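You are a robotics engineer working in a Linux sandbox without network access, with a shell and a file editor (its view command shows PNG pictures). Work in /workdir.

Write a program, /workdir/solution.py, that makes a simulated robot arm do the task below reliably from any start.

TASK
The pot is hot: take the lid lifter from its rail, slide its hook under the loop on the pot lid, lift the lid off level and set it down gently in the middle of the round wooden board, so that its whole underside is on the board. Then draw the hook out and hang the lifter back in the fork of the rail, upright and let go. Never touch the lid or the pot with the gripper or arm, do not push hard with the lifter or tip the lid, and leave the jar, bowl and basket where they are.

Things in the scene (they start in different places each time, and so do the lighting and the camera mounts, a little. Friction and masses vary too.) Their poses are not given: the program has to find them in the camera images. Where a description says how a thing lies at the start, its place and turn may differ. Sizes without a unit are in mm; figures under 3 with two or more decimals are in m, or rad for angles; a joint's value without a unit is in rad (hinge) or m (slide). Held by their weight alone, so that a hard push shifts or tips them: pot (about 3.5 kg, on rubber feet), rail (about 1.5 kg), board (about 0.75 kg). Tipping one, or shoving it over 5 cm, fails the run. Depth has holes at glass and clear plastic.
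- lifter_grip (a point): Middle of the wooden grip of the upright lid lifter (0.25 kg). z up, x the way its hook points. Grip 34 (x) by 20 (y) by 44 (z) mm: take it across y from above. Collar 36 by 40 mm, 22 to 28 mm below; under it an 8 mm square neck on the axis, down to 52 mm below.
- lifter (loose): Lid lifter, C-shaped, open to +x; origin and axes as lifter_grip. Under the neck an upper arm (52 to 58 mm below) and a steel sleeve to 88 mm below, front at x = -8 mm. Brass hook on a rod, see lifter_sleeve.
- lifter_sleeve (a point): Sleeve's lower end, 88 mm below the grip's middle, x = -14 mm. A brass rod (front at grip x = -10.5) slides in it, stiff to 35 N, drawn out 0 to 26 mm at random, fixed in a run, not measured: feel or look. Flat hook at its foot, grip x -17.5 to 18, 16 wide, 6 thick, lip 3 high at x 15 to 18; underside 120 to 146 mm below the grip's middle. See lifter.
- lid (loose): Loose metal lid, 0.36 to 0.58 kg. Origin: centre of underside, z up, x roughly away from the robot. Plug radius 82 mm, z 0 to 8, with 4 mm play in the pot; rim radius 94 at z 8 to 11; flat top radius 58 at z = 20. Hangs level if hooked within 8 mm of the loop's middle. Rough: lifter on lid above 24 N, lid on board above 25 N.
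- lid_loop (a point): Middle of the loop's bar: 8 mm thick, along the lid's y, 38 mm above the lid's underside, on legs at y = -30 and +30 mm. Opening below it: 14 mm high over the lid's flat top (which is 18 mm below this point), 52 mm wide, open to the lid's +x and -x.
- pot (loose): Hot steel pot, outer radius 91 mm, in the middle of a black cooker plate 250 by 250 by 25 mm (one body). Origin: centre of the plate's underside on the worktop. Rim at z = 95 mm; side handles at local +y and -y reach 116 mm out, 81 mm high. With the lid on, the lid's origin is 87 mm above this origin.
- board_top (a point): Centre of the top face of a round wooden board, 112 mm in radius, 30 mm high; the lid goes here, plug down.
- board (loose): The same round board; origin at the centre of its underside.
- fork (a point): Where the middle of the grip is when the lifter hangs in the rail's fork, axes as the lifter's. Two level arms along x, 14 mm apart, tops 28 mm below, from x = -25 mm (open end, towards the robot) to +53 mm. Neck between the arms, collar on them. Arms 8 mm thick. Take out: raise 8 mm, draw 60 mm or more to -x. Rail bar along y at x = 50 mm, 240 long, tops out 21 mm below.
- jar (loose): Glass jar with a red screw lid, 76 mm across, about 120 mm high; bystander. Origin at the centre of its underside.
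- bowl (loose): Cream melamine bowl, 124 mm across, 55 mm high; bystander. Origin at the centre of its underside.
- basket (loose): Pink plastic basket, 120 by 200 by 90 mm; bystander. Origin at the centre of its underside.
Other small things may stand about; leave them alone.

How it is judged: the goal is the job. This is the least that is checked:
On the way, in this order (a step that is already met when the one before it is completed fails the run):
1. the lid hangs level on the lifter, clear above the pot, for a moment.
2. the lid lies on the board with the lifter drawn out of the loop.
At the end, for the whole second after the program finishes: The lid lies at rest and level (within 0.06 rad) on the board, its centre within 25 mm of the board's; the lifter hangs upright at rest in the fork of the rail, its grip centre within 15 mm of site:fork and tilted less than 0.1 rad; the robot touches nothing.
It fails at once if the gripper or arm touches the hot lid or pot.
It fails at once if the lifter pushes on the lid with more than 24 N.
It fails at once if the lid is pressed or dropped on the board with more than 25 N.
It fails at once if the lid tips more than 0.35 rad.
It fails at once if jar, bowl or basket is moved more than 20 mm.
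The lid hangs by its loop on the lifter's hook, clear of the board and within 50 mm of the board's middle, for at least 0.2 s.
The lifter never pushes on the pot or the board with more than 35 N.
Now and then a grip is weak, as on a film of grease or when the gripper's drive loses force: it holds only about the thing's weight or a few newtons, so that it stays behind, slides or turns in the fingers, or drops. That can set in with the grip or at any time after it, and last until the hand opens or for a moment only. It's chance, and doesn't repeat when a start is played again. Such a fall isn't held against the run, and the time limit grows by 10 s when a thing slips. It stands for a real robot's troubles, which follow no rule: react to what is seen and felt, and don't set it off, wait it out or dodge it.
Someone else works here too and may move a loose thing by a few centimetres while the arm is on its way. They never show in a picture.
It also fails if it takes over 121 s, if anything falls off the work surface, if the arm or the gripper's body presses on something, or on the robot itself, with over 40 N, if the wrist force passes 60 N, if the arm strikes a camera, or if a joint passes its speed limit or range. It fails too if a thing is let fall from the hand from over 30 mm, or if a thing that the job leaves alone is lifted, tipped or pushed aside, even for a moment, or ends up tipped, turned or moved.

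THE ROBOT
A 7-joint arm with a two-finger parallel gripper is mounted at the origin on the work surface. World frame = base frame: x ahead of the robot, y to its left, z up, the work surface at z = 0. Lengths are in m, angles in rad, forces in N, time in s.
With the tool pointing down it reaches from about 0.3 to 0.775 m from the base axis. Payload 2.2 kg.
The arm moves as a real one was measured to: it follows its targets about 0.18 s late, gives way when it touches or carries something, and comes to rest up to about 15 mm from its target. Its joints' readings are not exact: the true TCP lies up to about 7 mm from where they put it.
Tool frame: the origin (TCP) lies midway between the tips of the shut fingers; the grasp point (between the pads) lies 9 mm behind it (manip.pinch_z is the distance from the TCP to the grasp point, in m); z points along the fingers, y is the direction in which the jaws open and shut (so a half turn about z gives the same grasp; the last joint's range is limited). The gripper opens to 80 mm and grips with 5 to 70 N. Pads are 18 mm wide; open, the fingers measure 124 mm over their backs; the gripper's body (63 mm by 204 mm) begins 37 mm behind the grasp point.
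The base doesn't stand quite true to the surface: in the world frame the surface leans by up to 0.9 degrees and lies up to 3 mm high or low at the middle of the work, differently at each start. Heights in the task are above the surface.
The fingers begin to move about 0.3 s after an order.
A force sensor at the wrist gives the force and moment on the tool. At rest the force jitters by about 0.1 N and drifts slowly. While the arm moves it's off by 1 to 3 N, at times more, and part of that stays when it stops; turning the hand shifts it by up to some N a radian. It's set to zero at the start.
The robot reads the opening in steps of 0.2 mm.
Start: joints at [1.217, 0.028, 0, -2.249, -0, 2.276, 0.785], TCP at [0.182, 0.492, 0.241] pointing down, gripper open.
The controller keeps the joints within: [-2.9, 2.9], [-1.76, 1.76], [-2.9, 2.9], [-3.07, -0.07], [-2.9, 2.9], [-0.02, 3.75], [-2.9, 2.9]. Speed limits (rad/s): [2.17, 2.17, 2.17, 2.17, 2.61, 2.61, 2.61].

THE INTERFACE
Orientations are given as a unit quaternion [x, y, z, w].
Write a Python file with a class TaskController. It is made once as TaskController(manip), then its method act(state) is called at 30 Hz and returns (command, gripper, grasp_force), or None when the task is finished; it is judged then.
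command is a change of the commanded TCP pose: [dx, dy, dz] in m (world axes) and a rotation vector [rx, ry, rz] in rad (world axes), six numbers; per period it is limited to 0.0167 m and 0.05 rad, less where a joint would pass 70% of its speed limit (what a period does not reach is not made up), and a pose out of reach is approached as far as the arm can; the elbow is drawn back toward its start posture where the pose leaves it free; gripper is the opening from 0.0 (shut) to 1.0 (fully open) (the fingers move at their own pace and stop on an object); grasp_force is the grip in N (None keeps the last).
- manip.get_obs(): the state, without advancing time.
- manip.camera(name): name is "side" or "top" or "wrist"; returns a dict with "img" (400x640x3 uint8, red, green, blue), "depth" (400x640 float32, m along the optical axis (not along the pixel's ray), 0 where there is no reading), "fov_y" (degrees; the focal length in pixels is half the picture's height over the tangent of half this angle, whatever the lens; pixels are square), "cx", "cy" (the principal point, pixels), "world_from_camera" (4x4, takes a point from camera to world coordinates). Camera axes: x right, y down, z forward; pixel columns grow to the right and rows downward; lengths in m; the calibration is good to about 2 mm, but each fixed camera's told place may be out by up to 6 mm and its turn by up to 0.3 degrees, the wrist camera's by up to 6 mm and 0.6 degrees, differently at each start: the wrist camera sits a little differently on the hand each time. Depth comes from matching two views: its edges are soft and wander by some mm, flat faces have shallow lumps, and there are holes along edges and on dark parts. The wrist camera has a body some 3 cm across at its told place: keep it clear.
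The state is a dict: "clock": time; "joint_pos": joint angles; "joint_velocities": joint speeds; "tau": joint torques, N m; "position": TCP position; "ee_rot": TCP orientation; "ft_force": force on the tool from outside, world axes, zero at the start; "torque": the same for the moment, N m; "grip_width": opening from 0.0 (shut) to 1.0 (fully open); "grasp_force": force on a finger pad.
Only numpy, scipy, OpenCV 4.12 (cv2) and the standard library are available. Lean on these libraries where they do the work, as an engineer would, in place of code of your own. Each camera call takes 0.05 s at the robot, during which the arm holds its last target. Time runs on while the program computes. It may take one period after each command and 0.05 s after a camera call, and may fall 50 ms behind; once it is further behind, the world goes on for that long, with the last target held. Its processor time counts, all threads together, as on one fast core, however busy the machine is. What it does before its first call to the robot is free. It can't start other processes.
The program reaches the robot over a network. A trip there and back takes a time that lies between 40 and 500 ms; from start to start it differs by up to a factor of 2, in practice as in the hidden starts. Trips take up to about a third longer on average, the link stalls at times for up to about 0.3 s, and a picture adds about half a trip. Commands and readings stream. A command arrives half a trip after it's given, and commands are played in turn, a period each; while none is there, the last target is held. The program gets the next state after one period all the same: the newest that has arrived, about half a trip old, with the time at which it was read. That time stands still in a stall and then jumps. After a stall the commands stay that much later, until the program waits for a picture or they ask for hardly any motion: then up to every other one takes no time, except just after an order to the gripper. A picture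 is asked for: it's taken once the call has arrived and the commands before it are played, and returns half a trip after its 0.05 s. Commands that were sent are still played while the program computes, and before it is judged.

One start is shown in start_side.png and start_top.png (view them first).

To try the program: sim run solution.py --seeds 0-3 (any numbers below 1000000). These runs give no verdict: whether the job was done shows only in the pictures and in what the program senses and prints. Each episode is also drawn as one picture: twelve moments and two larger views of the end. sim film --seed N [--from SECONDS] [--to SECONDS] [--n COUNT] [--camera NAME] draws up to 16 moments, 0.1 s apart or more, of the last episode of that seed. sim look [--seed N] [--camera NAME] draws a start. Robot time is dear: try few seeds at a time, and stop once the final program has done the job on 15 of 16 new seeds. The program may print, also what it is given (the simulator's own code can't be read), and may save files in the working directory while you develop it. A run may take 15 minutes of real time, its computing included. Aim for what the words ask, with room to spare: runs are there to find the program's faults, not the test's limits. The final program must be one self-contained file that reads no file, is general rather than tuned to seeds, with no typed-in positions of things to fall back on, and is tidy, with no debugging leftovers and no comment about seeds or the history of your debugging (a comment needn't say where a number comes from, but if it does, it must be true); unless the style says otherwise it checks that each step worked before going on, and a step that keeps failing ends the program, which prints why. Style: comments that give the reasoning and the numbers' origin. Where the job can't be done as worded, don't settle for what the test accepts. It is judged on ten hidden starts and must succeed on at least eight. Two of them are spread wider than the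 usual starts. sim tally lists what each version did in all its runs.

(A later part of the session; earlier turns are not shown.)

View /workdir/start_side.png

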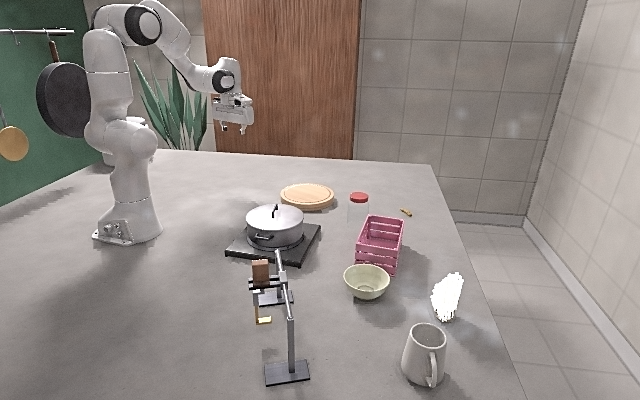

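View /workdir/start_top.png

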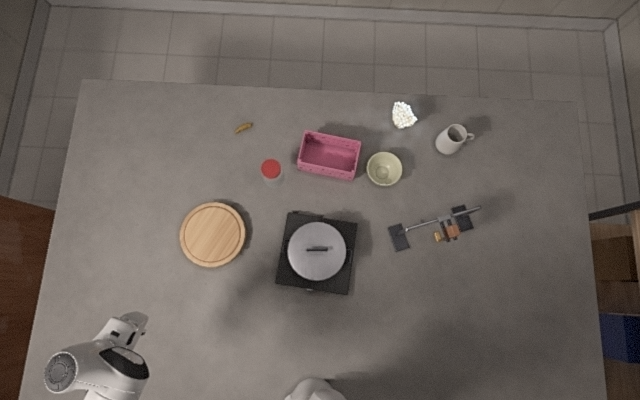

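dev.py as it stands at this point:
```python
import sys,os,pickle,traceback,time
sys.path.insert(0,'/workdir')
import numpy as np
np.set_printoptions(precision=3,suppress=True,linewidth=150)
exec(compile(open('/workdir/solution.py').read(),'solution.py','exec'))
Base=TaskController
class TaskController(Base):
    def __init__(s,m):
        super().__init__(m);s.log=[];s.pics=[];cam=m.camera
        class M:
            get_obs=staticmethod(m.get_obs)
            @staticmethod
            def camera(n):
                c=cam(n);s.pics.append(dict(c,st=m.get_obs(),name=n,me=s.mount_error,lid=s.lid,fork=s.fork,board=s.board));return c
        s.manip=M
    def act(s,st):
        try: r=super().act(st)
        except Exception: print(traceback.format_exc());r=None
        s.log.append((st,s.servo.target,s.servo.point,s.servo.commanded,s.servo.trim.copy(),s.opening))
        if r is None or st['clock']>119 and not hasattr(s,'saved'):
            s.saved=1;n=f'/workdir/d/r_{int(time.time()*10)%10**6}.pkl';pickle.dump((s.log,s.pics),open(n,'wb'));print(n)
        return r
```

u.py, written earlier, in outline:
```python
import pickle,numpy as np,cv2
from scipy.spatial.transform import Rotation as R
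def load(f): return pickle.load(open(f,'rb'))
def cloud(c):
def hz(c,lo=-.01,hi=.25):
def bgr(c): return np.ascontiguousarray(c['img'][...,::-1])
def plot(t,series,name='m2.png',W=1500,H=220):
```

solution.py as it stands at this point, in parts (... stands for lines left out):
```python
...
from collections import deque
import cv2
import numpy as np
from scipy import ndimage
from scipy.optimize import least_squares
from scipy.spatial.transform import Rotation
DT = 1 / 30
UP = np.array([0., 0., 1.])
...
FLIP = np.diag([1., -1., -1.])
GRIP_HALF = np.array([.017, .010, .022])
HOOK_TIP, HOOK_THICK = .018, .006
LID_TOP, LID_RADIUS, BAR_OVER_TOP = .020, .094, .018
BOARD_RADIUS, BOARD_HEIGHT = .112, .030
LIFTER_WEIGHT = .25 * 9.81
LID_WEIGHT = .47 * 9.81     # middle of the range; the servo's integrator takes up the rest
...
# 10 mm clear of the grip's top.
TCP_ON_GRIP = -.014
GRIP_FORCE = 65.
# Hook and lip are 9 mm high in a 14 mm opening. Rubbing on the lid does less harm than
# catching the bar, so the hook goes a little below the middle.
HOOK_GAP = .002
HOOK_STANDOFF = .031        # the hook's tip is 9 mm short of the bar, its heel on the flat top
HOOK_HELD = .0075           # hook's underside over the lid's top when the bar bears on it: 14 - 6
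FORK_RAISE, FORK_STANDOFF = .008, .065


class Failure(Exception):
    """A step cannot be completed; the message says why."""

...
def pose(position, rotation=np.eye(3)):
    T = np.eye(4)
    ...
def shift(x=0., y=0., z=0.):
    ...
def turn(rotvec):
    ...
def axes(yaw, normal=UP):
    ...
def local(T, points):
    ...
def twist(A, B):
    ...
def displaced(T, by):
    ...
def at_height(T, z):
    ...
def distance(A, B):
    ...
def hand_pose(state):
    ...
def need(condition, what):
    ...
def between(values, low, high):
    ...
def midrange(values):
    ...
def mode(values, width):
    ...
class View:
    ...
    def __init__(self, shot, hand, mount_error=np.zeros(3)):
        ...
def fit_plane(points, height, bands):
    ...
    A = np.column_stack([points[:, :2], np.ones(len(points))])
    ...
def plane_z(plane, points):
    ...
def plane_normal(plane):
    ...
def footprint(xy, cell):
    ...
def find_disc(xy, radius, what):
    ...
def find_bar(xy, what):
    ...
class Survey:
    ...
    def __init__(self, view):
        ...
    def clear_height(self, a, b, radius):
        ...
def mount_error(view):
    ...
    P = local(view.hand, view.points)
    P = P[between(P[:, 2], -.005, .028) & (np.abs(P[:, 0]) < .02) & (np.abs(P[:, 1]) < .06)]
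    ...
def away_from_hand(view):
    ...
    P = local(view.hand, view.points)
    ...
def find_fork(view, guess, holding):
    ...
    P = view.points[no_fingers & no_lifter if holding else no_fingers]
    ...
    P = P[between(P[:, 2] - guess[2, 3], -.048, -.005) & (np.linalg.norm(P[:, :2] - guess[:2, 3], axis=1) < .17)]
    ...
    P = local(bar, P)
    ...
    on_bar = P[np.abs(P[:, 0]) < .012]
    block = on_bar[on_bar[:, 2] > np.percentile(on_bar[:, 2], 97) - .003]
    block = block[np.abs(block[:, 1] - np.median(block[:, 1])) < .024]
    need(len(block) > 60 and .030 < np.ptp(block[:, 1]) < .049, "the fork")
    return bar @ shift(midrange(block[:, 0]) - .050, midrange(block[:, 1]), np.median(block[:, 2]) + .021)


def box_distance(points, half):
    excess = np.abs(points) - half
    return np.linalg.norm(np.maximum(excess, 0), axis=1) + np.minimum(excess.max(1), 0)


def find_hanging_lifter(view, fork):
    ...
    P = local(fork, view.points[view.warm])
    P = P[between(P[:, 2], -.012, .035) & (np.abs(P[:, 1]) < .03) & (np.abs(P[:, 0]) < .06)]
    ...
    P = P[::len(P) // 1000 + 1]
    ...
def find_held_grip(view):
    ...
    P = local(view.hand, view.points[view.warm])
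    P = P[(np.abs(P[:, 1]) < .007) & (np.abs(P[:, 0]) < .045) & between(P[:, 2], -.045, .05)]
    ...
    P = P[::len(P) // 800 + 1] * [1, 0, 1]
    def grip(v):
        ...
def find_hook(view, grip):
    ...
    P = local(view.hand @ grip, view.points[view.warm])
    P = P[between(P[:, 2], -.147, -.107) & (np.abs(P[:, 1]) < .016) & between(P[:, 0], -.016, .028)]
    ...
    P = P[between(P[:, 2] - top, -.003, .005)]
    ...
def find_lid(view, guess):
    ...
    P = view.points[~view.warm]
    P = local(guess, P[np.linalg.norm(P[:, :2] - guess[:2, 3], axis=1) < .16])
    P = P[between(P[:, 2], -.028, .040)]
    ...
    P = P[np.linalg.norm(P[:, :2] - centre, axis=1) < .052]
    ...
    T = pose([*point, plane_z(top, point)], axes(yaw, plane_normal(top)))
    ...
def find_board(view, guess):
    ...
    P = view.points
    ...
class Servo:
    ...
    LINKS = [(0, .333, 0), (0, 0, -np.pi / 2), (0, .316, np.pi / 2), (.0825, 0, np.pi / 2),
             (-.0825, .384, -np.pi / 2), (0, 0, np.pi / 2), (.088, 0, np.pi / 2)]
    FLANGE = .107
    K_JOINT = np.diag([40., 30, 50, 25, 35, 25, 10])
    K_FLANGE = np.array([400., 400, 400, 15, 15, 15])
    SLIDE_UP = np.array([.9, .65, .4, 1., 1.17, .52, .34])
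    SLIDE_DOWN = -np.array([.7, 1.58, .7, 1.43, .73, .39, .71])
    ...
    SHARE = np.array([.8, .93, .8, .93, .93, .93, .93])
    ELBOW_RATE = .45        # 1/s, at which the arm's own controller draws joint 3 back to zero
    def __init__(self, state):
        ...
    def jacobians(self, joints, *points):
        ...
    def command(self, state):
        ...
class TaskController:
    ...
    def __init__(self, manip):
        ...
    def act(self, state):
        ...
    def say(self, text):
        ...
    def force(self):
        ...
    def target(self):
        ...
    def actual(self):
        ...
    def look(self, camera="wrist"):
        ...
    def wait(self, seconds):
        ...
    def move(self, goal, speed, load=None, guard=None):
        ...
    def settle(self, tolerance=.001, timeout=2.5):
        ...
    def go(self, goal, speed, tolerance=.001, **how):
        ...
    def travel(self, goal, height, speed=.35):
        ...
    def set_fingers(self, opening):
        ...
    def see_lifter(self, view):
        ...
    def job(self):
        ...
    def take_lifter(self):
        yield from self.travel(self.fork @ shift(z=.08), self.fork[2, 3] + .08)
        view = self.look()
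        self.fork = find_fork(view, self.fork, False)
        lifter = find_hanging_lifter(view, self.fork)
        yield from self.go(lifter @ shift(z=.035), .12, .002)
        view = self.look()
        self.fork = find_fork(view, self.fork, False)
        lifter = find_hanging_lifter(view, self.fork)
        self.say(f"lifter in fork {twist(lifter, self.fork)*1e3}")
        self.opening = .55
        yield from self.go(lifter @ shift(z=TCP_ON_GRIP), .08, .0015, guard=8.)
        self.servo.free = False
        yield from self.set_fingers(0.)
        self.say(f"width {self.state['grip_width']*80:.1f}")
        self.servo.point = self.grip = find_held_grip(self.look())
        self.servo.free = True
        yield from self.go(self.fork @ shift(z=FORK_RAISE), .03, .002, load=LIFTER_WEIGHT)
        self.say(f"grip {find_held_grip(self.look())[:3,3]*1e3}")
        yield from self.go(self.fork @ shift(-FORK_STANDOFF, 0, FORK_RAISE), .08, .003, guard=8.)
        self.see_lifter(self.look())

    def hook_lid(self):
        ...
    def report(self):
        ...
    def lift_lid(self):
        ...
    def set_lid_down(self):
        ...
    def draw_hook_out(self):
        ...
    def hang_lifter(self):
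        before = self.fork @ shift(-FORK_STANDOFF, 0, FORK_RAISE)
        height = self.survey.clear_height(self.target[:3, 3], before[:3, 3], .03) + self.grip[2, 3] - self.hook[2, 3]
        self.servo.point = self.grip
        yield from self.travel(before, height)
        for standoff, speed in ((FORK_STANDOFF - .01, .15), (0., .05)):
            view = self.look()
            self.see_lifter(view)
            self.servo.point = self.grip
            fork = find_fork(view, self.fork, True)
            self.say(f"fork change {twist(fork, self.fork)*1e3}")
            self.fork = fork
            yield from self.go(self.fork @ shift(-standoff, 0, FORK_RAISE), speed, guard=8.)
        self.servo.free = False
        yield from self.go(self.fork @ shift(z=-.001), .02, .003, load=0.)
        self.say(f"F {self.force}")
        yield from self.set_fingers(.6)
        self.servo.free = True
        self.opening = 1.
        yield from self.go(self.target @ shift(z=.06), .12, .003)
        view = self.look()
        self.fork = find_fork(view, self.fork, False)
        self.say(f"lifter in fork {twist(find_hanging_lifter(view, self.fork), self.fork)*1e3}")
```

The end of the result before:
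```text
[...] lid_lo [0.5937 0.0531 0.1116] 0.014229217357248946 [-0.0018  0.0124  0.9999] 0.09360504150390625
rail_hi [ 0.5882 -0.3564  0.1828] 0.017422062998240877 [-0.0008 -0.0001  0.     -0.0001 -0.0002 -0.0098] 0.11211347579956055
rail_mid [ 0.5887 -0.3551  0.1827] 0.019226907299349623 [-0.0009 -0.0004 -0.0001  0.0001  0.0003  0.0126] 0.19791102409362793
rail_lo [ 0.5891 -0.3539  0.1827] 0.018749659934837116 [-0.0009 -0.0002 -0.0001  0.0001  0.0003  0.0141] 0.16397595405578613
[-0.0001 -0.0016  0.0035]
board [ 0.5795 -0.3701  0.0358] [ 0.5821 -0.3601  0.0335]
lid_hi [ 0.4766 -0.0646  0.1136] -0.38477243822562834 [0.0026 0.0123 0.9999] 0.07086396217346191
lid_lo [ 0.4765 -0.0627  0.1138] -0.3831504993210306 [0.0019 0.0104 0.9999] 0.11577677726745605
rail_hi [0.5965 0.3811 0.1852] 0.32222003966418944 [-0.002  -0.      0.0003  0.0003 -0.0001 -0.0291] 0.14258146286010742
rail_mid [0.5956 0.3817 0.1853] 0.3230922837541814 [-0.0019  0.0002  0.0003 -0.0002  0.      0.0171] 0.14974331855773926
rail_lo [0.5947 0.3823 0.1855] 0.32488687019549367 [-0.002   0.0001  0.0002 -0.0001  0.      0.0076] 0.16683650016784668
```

```bash
cd /workdir; time sim run dev.py --seeds 1
```

```text
seed 1: ran (58.17 s, 0.32 s of it while the program computed)
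  peaks (forces smoothed over 0.04 s; joint_speed as a share of its limit): {'wrist_N': 7.87, 'joint_speed': 0.33}
  printed:
       7.8 s  lifter in fork [-0.936 -0.56  -0.032  0.032  0.061  2.784]
      10.3 s  width 19.4
      12.1 s  grip [-0.064  0.    14.19 ]
      14.3 s  grip [-0.213  0.    14.335] pitch -0.001 hook [   0.864    0.194 -112.718]
      18.1 s  grip [-0.19   0.    14.268] pitch -0.005 hook [   0.761    0.14  -112.755]
      18.1 s  hook from lid [-40.632  11.395  50.159]
      22.0 s  grip [-0.106  0.    14.209] pitch -0.001 hook [   0.671    0.265 -112.777]
      22.0 s  hook from lid [-29.931  -1.107  11.306]
      23.6 s  grip [-0.115  0.    14.258] pitch -0.001 hook [   0.829    0.476 -112.842]
      23.6 s  hook from lid [-30.593   0.278   2.724] F [-4.581  0.176 -2.17 ] tilt [-0.001  0.012]
      25.9 s  grip [-0.093  0.    14.24 ] pitch -0.002 hook [   0.538    0.294 -112.766]
      25.9 s  hook from lid [-1.635 -0.006  2.255] F [-4.541  0.134 -2.525] tilt [-0.001  0.013]
      28.1 s  grip [-0.095  0.    14.211] pitch -0.003 hook [   0.801    0.334 -112.817]
      28.1 s  hook from lid [ 0.73  -0.051  8.111] F [-4.645  0.209 -6.898] tilt [-0.002  0.01 ]
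      32.5 s  grip [-0.669  0.    14.141] pitch -0.001 hook [   0.143    0.778 -112.888]
      32.5 s  hook from lid [0.752 0.063 8.161] F [-4.612  0.013 -7.337] tilt [-0.011  0.005]
      32.5 s  board [0.539 0.382 0.035]
      35.1 s  grip [-0.33   0.    13.805] pitch 0.001 hook [   0.629   -0.077 -113.098]
      35.1 s  hook from lid [ 0.975 -0.007  8.261] F [-4.863 -0.218 -7.066] tilt [-0.005  0.007]
      35.1 s  board [0.537 0.383 0.035]
      39.1 s  grip [-0.123  0.    14.368] pitch -0.002 hook [   0.776    0.279 -112.718]
      39.1 s  hook from lid [1.175 0.202 4.092] F [-4.271  0.158 -2.295] tilt [-0.007  0.002]
      41.5 s  grip [-0.088  0.    14.297] pitch -0.003 hook [   0.688    0.312 -112.863]
      41.5 s  hook from lid [-34.359  -0.388   1.403] F [-4.104  0.059 -2.184] tilt [-0.006  0.001]
      41.5 s  lid from board [ 0.595 -0.72  19.865]
      46.7 s  grip [-0.028  0.    14.47 ] pitch -0.002 hook [   0.853    0.718 -112.637]
      46.7 s  fork change [-1.005 -0.901 -0.204  0.502  1.011 -0.381]
      50.0 s  grip [-0.061  0.    14.332] pitch -0.003 hook [   0.736    0.541 -112.696]
      50.0 s  fork change [-6.555  1.89  -0.472  1.122 -1.606  7.38 ]
      54.1 s  F [-5.368  0.271  1.265]
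      56.7 s  lifter in fork [-8.46  -0.791  0.031 -0.063 -0.128 -5.826]
      56.7 s  done
    /workdir/d/r_179723.pkl
seed 1 drawn, picture: /workdir/pics/film_6_1.png
1 run

real	2m26.008s
user	0m0.047s
sys	0m0.032s
```

View /workdir/pics/film_6_1.png

```bash
cd /workdir; cat > v.py <<'E'
from u import *
import sys,solution as S
log,p=load(sys.argv[1])
ims=[]
for c in p[2:]:
    im=bgr(c).copy();cv2.putText(im,f"{c['st']['clock']:.1f}",(5,30),0,1,(0,0,255),2);ims.append(cv2.resize(im,(448,280),interpolation=cv2.INTER_AREA))
while len(ims)%4: ims.append(ims[0]*0)
cv2.imwrite('m.png',np.vstack([np.hstack(ims[i:i+4]) for i in range(0,len(ims),4)]))
t=np.array([l[0]['clock'] for l in log]);A=np.array([(S.hand_pose(l[0])@l[2])[:3,3] for l in log])*1e3;T=np.array([(l[1]@l[2])[:3,3] for l in log])*1e3
F=np.array([l[0]['ft_force'] for l in log]);M=np.array([l[0]['torque'] for l in log])
a,b=(float(x) for x in sys.argv[2:4]) if len(sys.argv)>2 else (0,999);m=(t>a)&(t<b)
plot(t[m],[('err',list(np.clip(A-T,-6,6)[m].T)),('z',[T[m,2],A[m,2]]),('F',list((F[m]-np.median(F[m],0)*[1,1,0]).T)),('M',list(M[m].T)),('trim',list(np.array([l[4][:3] for l in log])[m].T*1e3)),('w',[np.clip([l[0]['grip_width']*80 for l in log],0,30)[m],np.array([l[0]['grasp_force'] for l in log])[m]])],W=1800,H=190)
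E
python3 v.py d/r_179723.pkl
```

View /workdir/m.png

View /workdir/m2.png

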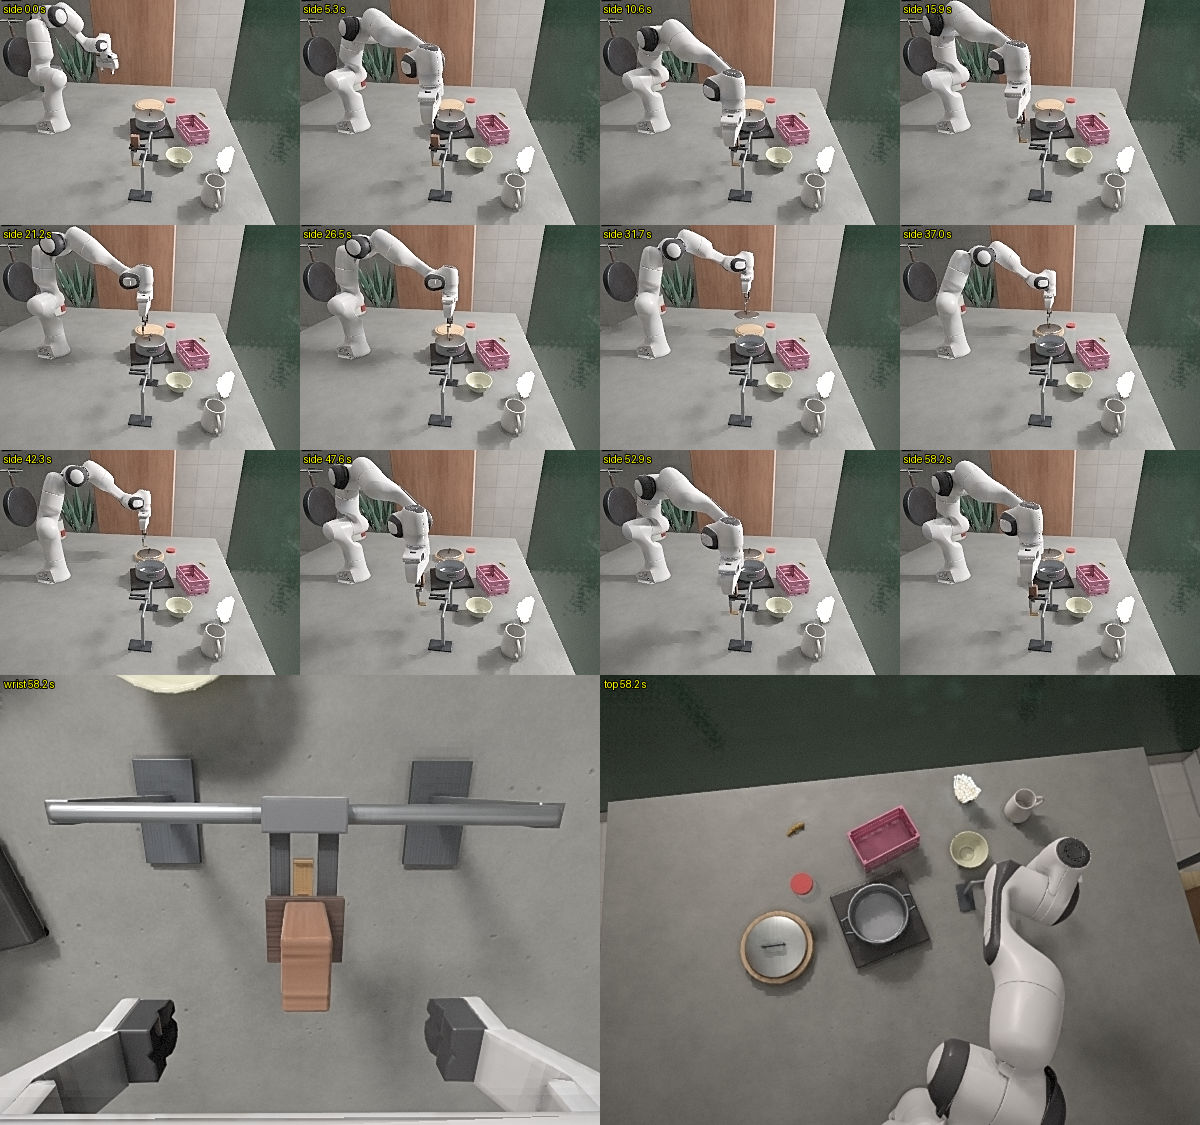

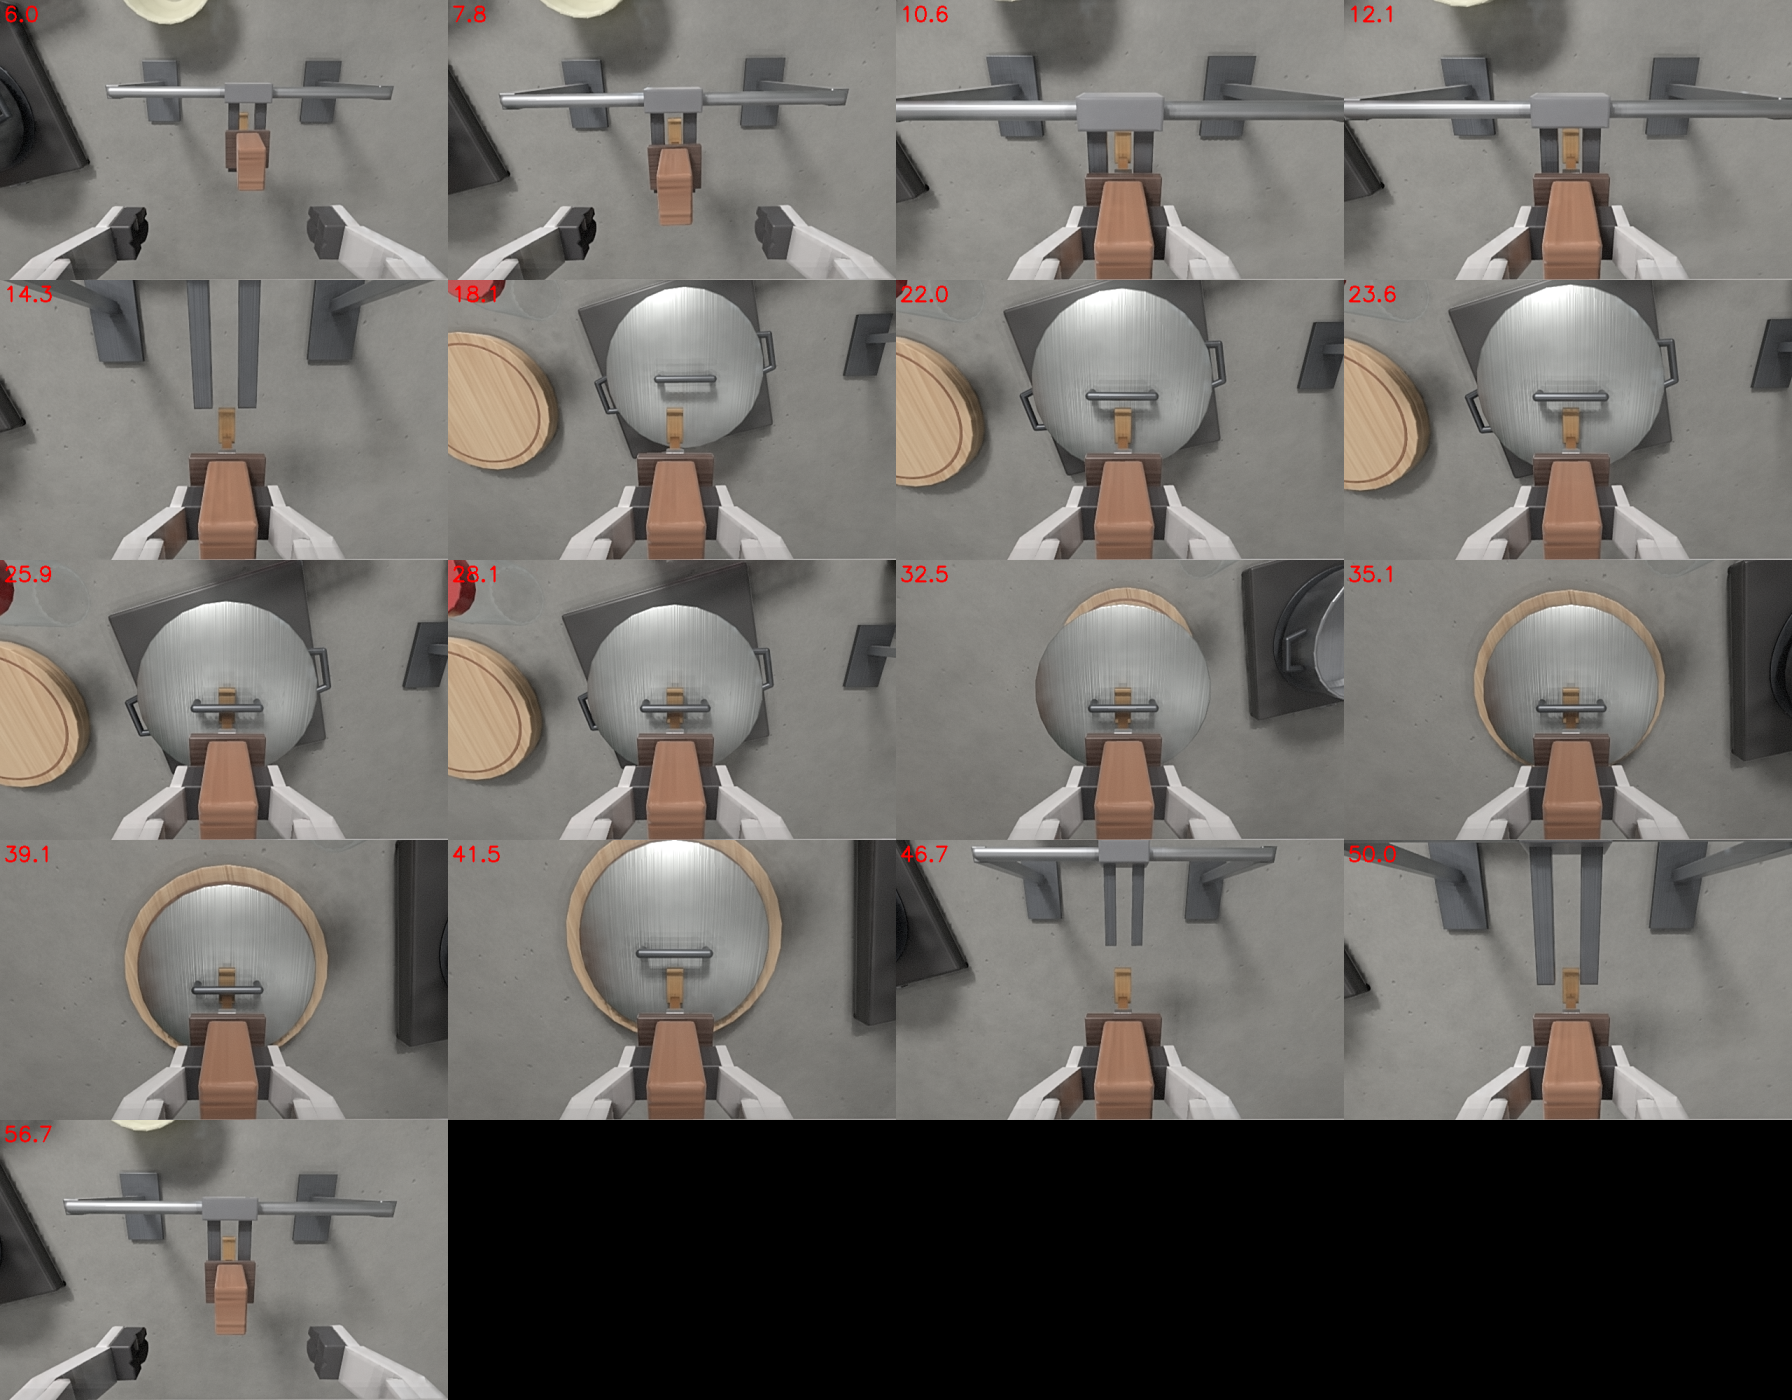

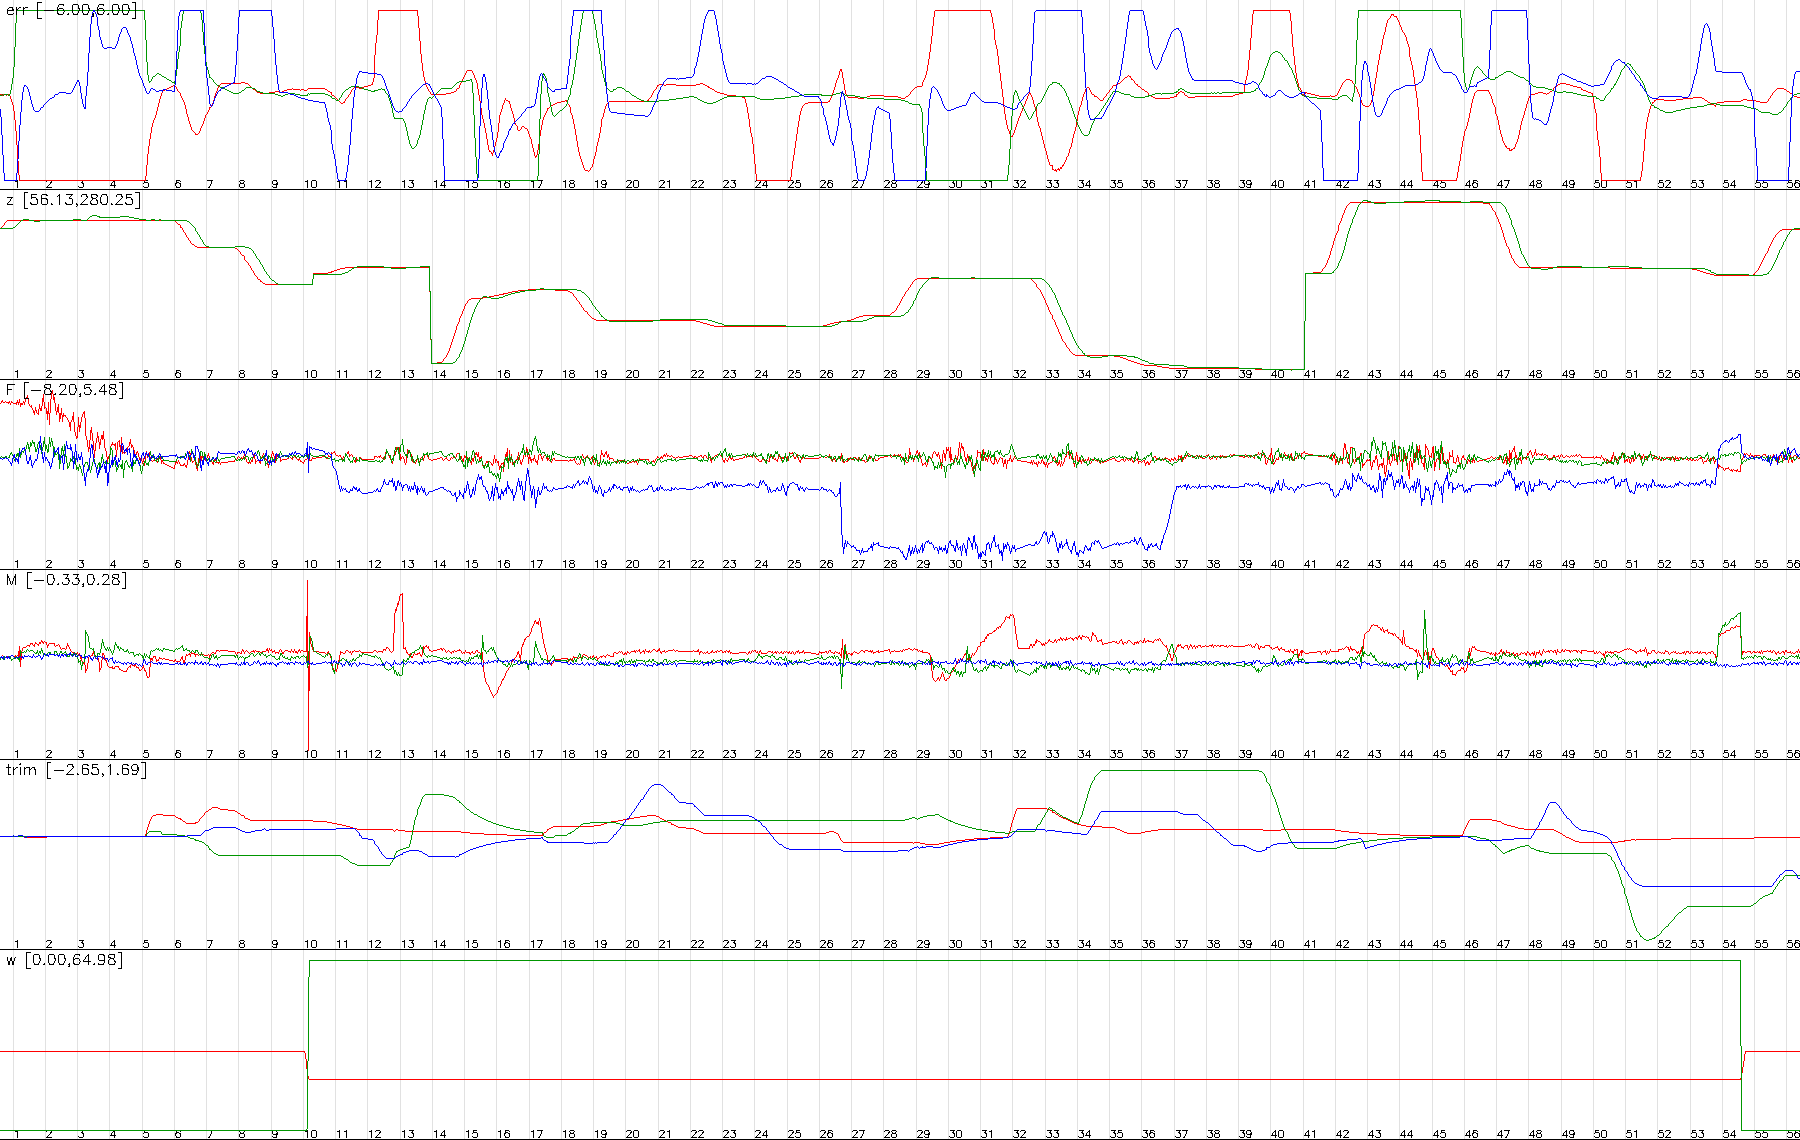

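```bash
cd /workdir; python3 - <<'E'
s=open('solution.py').read()
s=s.replace('''def box_distance(''','''def find_fork_mouth(view, guess):
    """The same pose from the two arms alone: from in front of them the bar is out of the picture."""
    P = local(guess, view.points[~view.warm & np.logical_and(*away_from_hand(view))])
    P = P[between(P[:, 2], -.034, -.024) & between(P[:, 0], -.07, .03) & (np.abs(P[:, 1]) < .06)]
    need(len(P) > 200, "the fork's arms")
    top = np.median(P[:, 2])
    P = P[np.abs(P[:, 2] - top) < .002]
    end = np.percentile(P[:, 0], 1)
    y = P[P[:, 0] < end + .02, 1]
    need(.028 < np.ptp(y) < .042, "the fork's arms")
    return guess @ shift(end + .025, midrange(y), top + .028)


def box_distance(''')
a=s.index("        yield from self.travel(before, height)");b=s.index("        self.servo.free = False\n        yield from self.go(self.fork @ shift(z=-.001)")
s=s[:a]+'''        yield from self.travel(self.fork @ shift(-.04), height)
        for standoff, speed in ((FORK_STANDOFF - .01, .15), (0., .05)):
            view = self.look()
            self.see_lifter(view)
            self.servo.point = self.grip
            fork = find_fork(view, self.fork, True) if standoff else find_fork_mouth(view, self.fork)
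            self.say(f"fork change {twist(fork, self.fork)*1e3}")
            self.fork = fork
            if standoff:
                yield from self.move(at_height(self.fork @ shift(-standoff), self.target[2, 3]), .1)
            yield from self.go(self.fork @ shift(-standoff, 0, FORK_RAISE), speed, guard=8.)
'''+s[b:]
s=s.replace("HOOK_HELD = .0075 ","HOOK_HELD = .008  ")
open('solution.py','w').write(s)
E
cat > dev.py <<'E'
import sys,os,pickle,traceback,time
import numpy as np
np.set_printoptions(precision=2,suppress=True,linewidth=150)
exec(compile(open('/workdir/solution.py').read(),'solution.py','exec'))
Base=TaskController
class TaskController(Base):
    def __init__(s,m):
        super().__init__(m);cam=m.camera;n=f'/workdir/d/r_{os.urandom(2).hex()}.pkl';print(n);s.f=open(n,'wb')
        class M:
            get_obs=staticmethod(m.get_obs)
            @staticmethod
            def camera(n):
                c=cam(n);pickle.dump(dict(c,st=m.get_obs(),name=n,me=s.mount_error,lid=s.lid,fork=s.fork,board=s.board),s.f);return c
        s.manip=M
    def act(s,st):
        try: r=super().act(st)
        except Exception: print(traceback.format_exc());r=None
        pickle.dump((st,s.servo.target,s.servo.point,s.servo.commanded,s.servo.trim.copy(),s.opening),s.f);s.f.flush()
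        return r
E
cat >> u.py <<'E'
def run(n):
    f=open(f'/workdir/d/r_{n}.pkl','rb');L=[]
    try:
        while 1:L.append(pickle.load(f))
    except Exception: pass
    if len(L)==1: return L[0]
    return [l for l in L if isinstance(l,tuple)],[l for l in L if isinstance(l,dict)]
E
sed -i 's/log,p=load(sys.argv\[1\])/log,p=run(sys.argv[1])/' v.py
python3 -c "
from u import run
from solution import *
log,p=run(179723)
for c in (p[6],p[-2]):
  v=View(c,hand_pose(c['st']),c['me']);print(twist(find_fork_mouth(v,c['fork']),c['fork'])*1e3)
"; time sim run dev.py --seeds 2-7
```

```text
[ 1.3617  1.3756 -0.2845  0.      0.      0.    ]
[ 2.3503  2.1398 -0.0224  0.      0.      0.    ]
seed 2: ran (60.35 s, 0.38 s of it while the program computed)
  peaks (forces smoothed over 0.04 s; joint_speed as a share of its limit): {'wrist_N': 8.02, 'joint_speed': 0.31}; upsets: ['board was moved 19 mm at 35.0 s']
  printed:
    /workdir/d/r_0fc4.pkl
       7.6 s  lifter in fork [  0.83  -0.54  -0.18   0.07  -0.25 -15.  ]
      10.2 s  width 19.4
      12.0 s  grip [-0.3   0.   14.38]
      14.2 s  grip [-0.35  0.   14.48] pitch -0.007 hook [   0.1     0.   -118.27]
      18.2 s  grip [-0.39  0.   14.31] pitch -0.006 hook [   0.27    0.09 -118.39]
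      18.2 s  hook from lid [-29.55  10.51  53.45]
      21.5 s  grip [-0.26  0.   14.38] pitch -0.008 hook [   0.47    0.09 -118.33]
      21.5 s  hook from lid [-30.18  -1.71  10.23]
      23.2 s  grip [-0.32  0.   14.49] pitch -0.004 hook [   0.53    0.31 -118.35]
      23.2 s  hook from lid [-31.21  -0.05   2.4 ] F [-1.45 -1.37 -2.31] tilt [-0.02  0.01]
      25.6 s  grip [-0.3   0.   14.45] pitch -0.003 hook [   0.57    0.24 -118.3 ]
      25.6 s  hook from lid [-1.48 -0.55  2.27] F [-1.16 -0.97 -2.64] tilt [-0.02  0.01]
      27.9 s  grip [-0.3   0.   14.42] pitch -0.008 hook [   0.37   -0.05 -118.22]
      27.9 s  hook from lid [ 0.89 -0.6   8.21] F [-1.37 -1.27 -7.32] tilt [-0.02  0.02]
      33.3 s  grip [-0.38  0.   14.22] pitch -0.011 hook [   0.61   -0.26 -118.4 ]
      33.3 s  hook from lid [ 1.29 -0.76  8.15] F [-1.52 -0.67 -7.3 ] tilt [-0.03  0.01]
      33.3 s  board [0.55 0.41 0.04]
      35.9 s  grip [-0.37  0.   14.15] pitch -0.007 hook [   0.19   -0.15 -118.52]
      35.9 s  hook from lid [ 0.65 -1.02  8.07] F [-1.17 -1.07 -7.38] tilt [-0.03  0.01]
      35.9 s  board [0.56 0.4  0.04]
      40.5 s  grip [-0.29  0.   14.6 ] pitch -0.009 hook [   0.28   -0.1  -118.02]
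      40.5 s  hook from lid [ 1.06 -0.62  4.74] F [-1.48 -0.9  -2.41] tilt [-0.03 -0.  ]
      42.8 s  grip [-0.3   0.   14.53] pitch -0.002 hook [   0.46    0.22 -118.38]
      42.8 s  hook from lid [-33.55  -0.75   1.44] F [-1.16 -1.1  -2.08] tilt [-0.03 -0.  ]
      42.8 s  lid from board [-0.06  0.28 19.8 ]
      48.1 s  grip [-0.39  0.   14.59] pitch -0.004 hook [   0.09    0.57 -118.15]
      48.1 s  fork change [-0.77 -1.74  0.39 -0.13  0.46 -2.18]
      52.2 s  grip [-0.27  0.   14.48] pitch -0.007 hook [   0.57    0.24 -118.21]
      52.2 s  fork change [ 2.52  2.6  -0.28  0.    0.    0.  ]
      56.3 s  F [-2.3  -0.53  0.19]
      59.0 s  lifter in fork [  0.21  -0.99  -0.18   0.09  -0.3  -17.5 ]
      59.0 s  done
seed 3: ran (56.5 s, 0.23 s of it while the program computed)
  peaks (forces smoothed over 0.04 s; joint_speed as a share of its limit): {'wrist_N': 6.88, 'joint_speed': 0.36}; upsets: ['board was moved 25 mm at 34.6 s']
  printed:
    /workdir/d/r_20ba.pkl
       8.6 s  lifter in fork [  0.93   0.07   0.15   0.44  -0.4  -27.22]
      11.2 s  width 19.4
      13.4 s  grip [ 0.09  0.   14.6 ]
      15.8 s  grip [ 0.04  0.   14.66] pitch -0.002 hook [   0.3     0.75 -130.44]
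      19.7 s  grip [ 0.21  0.   14.53] pitch -0.006 hook [   0.65    0.33 -130.6 ]
      19.7 s  hook from lid [-35.47  -3.55  55.91]
      21.9 s  grip [ 0.1   0.   14.56] pitch -0.005 hook [   0.53    0.54 -130.61]
      21.9 s  hook from lid [-30.32  -0.89   9.19]
      23.8 s  grip [ 0.07  0.   14.66] pitch -0.003 hook [   0.62    0.56 -130.5 ]
      23.8 s  hook from lid [-31.07  -0.23   2.36] F [ 0.64 -1.39 -2.76] tilt [-0.03  0.  ]
      26.4 s  grip [ 0.08  0.   14.63] pitch -0.003 hook [   0.56    0.83 -130.49]
      26.4 s  hook from lid [-1.54  1.11  2.25] F [ 0.29 -1.69 -2.64] tilt [-0.03  0.  ]
      28.8 s  grip [ 0.13  0.   14.66] pitch -0.004 hook [   0.54    0.63 -130.36]
      28.8 s  hook from lid [1.22 0.88 8.29] F [ 0.45 -1.69 -6.76] tilt [-0.03 -0.01]
      33.8 s  grip [ 0.38  0.   14.58] pitch -0.011 hook [   1.02    0.41 -130.45]
      33.8 s  hook from lid [1.52 1.13 8.17] F [ 0.49 -1.58 -6.76] tilt [-0.04 -0.01]
      33.8 s  board [0.54 0.41 0.04]
      36.5 s  grip [ 0.46  0.   14.49] pitch -0.011 hook [   1.26    0.18 -130.63]
      36.5 s  hook from lid [1.36 1.13 8.08] F [ 0.36 -1.54 -6.71] tilt [-0.03 -0.01]
      36.5 s  board [0.53 0.43 0.03]
      42.2 s  grip [ 0.12  0.   14.48] pitch -0.008 hook [   0.66    0.45 -130.57]
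      42.2 s  hook from lid [1.36 1.12 3.03] F [-0.02 -1.68 -2.72] tilt [-0.04 -0.01]
      44.7 s  grip [ 0.18  0.   14.62] pitch -0.009 hook [   0.56    0.52 -130.62]
      44.7 s  hook from lid [-34.3   -0.65   1.41] F [ 0.24 -1.38 -2.81] tilt [-0.03 -0.01]
      44.7 s  lid from board [ 0.22 -0.84 19.84]
      50.5 s  grip [-0.04  0.   14.82] pitch -0.003 hook [   0.33    1.2  -130.41]
      50.5 s  fork change [-0.94 -1.74  0.19 -0.21  0.88 -1.38]
      55.1 s  grip [ 0.15  0.   14.65] pitch -0.007 hook [   0.7     0.88 -130.56]
      55.1 s  giving up: cannot see the fork's arms
seed 4: ran (50.03 s, 0.28 s of it while the program computed)
  peaks (forces smoothed over 0.04 s; joint_speed as a share of its limit): {'wrist_N': 7.08, 'joint_speed': 0.35}
  printed:
    /workdir/d/r_8dc7.pkl
       7.9 s  lifter in fork [ 1.93 -1.05 -0.03  0.11  0.34 14.13]
      10.5 s  width 19.4
      12.3 s  grip [-0.28  0.   14.58]
      14.4 s  grip [-0.4   0.   14.54] pitch -0.004 hook [   0.05    0.43 -129.88]
      18.3 s  grip [-0.37  0.   14.44] pitch -0.003 hook [   0.      0.84 -130.  ]
      18.3 s  hook from lid [-38.31  11.76  44.06]
      20.8 s  grip [-0.47  0.   14.38] pitch -0.004 hook [   0.03    0.68 -130.01]
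      20.8 s  hook from lid [-30.47  -0.92   9.38]
      22.4 s  grip [-0.43  0.   14.44] pitch -0.005 hook [   0.39    0.68 -130.04]
      22.4 s  hook from lid [-30.33  -0.25   2.44] F [ 0.39  3.71 -2.18] tilt [-0.    0.01]
      24.7 s  grip [-0.42  0.   14.5 ] pitch -0.004 hook [   0.19    0.71 -129.72]
      24.7 s  hook from lid [-1.05  0.96  2.31] F [-0.    3.48 -2.37] tilt [-0.    0.01]
      27.0 s  grip [-0.42  0.   14.35] pitch -0.004 hook [   0.4     0.83 -129.83]
      27.0 s  hook from lid [1.96 0.49 8.24] F [ 0.09  3.41 -6.46] tilt [-0.    0.01]
      31.5 s  grip [-0.59  0.   14.25] pitch -0.004 hook [  -0.      0.95 -129.98]
      31.5 s  hook from lid [1.48 0.16 8.21] F [ 0.21  3.4  -6.67] tilt [-0.01  0.  ]
      31.5 s  board [0.41 0.41 0.04]
      33.9 s  grip [-0.49  0.   14.4 ] pitch -0.002 hook [   0.18    0.87 -129.79]
      33.9 s  hook from lid [1.54 0.13 8.24] F [ 0.39  3.64 -6.72] tilt [-0.01  0.01]
      33.9 s  board [0.41 0.41 0.04]
      36.8 s  grip [-0.44  0.   14.43] pitch -0.003 hook [   0.25    0.68 -129.84]
      36.8 s  hook from lid [1.39 0.12 3.43] F [ 0.4   3.47 -2.46] tilt [-0.01  0.  ]
      39.4 s  grip [-0.51  0.   14.44] pitch -0.008 hook [   0.25    0.8  -130.  ]
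      39.4 s  hook from lid [-33.29  -1.47   1.55] F [-0.03  3.73 -3.05] tilt [-0.01 -0.  ]
      39.4 s  lid from board [ 0.67 -1.23 19.88]
      44.6 s  grip [-0.71  0.   14.42] pitch 0.001 hook [  -0.45    0.79 -129.95]
      44.6 s  fork change [-0.88 -1.02  0.2   0.67  0.58 -0.96]
      48.6 s  grip [-0.49  0.   14.49] pitch -0.005 hook [   0.24    1.04 -130.  ]
      48.6 s  giving up: cannot see the fork's arms
seed 5: ran (18.62 s)
  peaks (forces smoothed over 0.04 s; joint_speed as a share of its limit): {'wrist_N': 1.47, 'joint_speed': 0.35}
  printed:
    /workdir/d/r_0946.pkl
       8.5 s  lifter in fork [-0.89  0.37  0.1  -0.    0.05  5.25]
      11.3 s  width 19.6
      14.8 s  grip [0.49 0.   5.64]
      17.2 s  giving up: cannot see the hook
seed 6: ran (38.36 s, 0.05 s of it while the program computed)
  peaks (forces smoothed over 0.04 s; joint_speed as a share of its limit): {'wrist_N': 7.5, 'joint_speed': 0.33}
  printed:
    /workdir/d/r_7942.pkl
       7.1 s  lifter in fork [-1.96  0.05  0.24 -0.08  0.02  9.49]
       9.8 s  width 19.4
      11.8 s  grip [-1.46  0.   13.88]
      14.1 s  grip [-1.39  0.   14.13] pitch -0.005 hook [  -0.75    0.62 -109.45]
      18.0 s  grip [-1.63  0.   14.24] pitch 0.000 hook [  -1.36    0.25 -109.38]
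      18.0 s  hook from lid [-32.12 -11.7   52.67]
      22.0 s  grip [-1.38  0.   14.02] pitch -0.004 hook [  -0.83    0.55 -109.65]
      22.0 s  hook from lid [-29.92  -1.61   9.95]
      25.0 s  grip [-1.41  0.   14.29] pitch -0.007 hook [  -0.77    0.47 -109.38]
      25.0 s  hook from lid [-31.04  -0.34   2.82] F [ 1.61 -5.38 -2.26] tilt [-0.    0.01]
      27.6 s  grip [-1.4   0.   14.16] pitch -0.002 hook [  -0.81    0.36 -109.45]
      27.6 s  hook from lid [-1.8   0.75  2.33] F [ 1.54 -4.97 -2.19] tilt [0.   0.01]
      30.0 s  grip [-1.41  0.   14.09] pitch -0.002 hook [  -0.95    0.45 -109.35]
      30.0 s  hook from lid [0.81 1.04 8.3 ] F [ 1.78 -4.67 -6.93] tilt [-0.  0.]
      34.8 s  grip [-1.47  0.   14.17] pitch -0.004 hook [  -0.73    0.78 -109.46]
      34.8 s  hook from lid [1.16 1.24 8.18] F [ 1.99 -4.67 -7.12] tilt [-0.  0.]
      34.8 s  board [ 0.58 -0.37  0.07]
      36.9 s  grip [-1.45  0.   14.05] pitch -0.002 hook [  -0.61    0.47 -109.63]
      36.9 s  hook from lid [1.15 1.17 8.09] F [ 1.68 -4.8  -6.97] tilt [0. 0.]
      36.9 s  giving up: cannot see the board
seed 7: ran (53.79 s, 0.07 s of it while the program computed)
  peaks (forces smoothed over 0.04 s; joint_speed as a share of its limit): {'wrist_N': 7.99, 'joint_speed': 0.41}
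  printed:
    /workdir/d/r_3560.pkl
       7.8 s  lifter in fork [  1.56   0.48   0.11   0.04  -0.29 -19.5 ]
      10.2 s  width 19.4
      13.3 s  grip [ 0.68  0.   15.37]
      15.5 s  grip [ 0.52  0.   14.64] pitch -0.004 hook [   1.04    0.53 -109.48]
      19.3 s  grip [ 0.63  0.   14.69] pitch -0.006 hook [   1.15    0.32 -109.47]
      19.3 s  hook from lid [-32.85  11.11  49.81]
      21.8 s  grip [ 0.57  0.   14.66] pitch -0.006 hook [   1.14    0.39 -109.45]
      21.8 s  hook from lid [-30.76  -1.46   9.6 ]
      23.4 s  grip [ 0.61  0.   14.67] pitch -0.007 hook [   1.35    0.27 -109.37]
      23.4 s  hook from lid [-30.86  -0.09   2.53] F [-0.23 -2.21 -2.2 ] tilt [-0.01  0.  ]
      25.8 s  grip [ 0.58  0.   14.69] pitch -0.005 hook [   1.33    0.22 -109.36]
      25.8 s  hook from lid [-1.19  0.03  1.87] F [ 0.03 -2.01 -1.91] tilt [-0.01  0.  ]
      28.1 s  grip [ 0.6   0.   14.67] pitch -0.007 hook [   1.49    0.15 -109.3 ]
      28.1 s  hook from lid [ 1.89 -0.75  8.24] F [ 0.12 -2.26 -7.41] tilt [-0.04  0.  ]
      33.5 s  grip [ 0.7   0.   14.84] pitch -0.007 hook [   1.41   -0.1  -109.25]
      33.5 s  hook from lid [ 1.65 -0.81  8.18] F [ 0.02 -2.08 -7.39] tilt [-0.03  0.  ]
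      33.5 s  board [0.5  0.43 0.04]
      36.2 s  grip [ 0.38  0.   14.21] pitch -0.010 hook [   1.15   -0.01 -109.8 ]
      36.2 s  hook from lid [ 1.94 -0.96  8.23] F [-0.17 -2.27 -7.43] tilt [-0.02  0.  ]
      36.2 s  board [0.49 0.43 0.04]
      40.4 s  grip [ 0.57  0.   14.72] pitch -0.004 hook [   1.25    0.08 -109.39]
      40.4 s  hook from lid [ 1.95 -0.77  3.94] F [-0.12 -2.13 -1.77] tilt [-0.02 -0.01]
      42.6 s  grip [ 0.62  0.   14.7 ] pitch -0.010 hook [   1.37    0.26 -109.42]
      42.6 s  hook from lid [-33.49  -1.33   1.77] F [-0.11 -2.35 -2.54] tilt [-0.02 -0.01]
      42.6 s  lid from board [-0.73 -0.79 19.85]
      48.5 s  grip [ 0.5   0.   14.64] pitch -0.002 hook [   0.81    0.64 -109.48]
      48.5 s  fork change [-1.21 -1.17 -0.47  0.13  0.61 -0.27]
      52.4 s  grip [ 0.58  0.   14.61] pitch -0.007 hook [   1.36    0.79 -109.4 ]
      52.4 s  giving up: cannot see the fork's arms
seed 2 drawn, picture: /workdir/pics/film_12_2.png
seed 3 drawn, picture: /workdir/pics/film_12_3.png
seed 4 drawn, picture: /workdir/pics/film_12_4.png
seed 5 drawn, picture: /workdir/pics/film_12_5.png
seed 6 drawn, picture: /workdir/pics/film_12_6.png
seed 7 drawn, picture: /workdir/pics/film_12_7.png
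6 run

real	4m11.063s
user	0m0.056s
sys	0m0.013s
```

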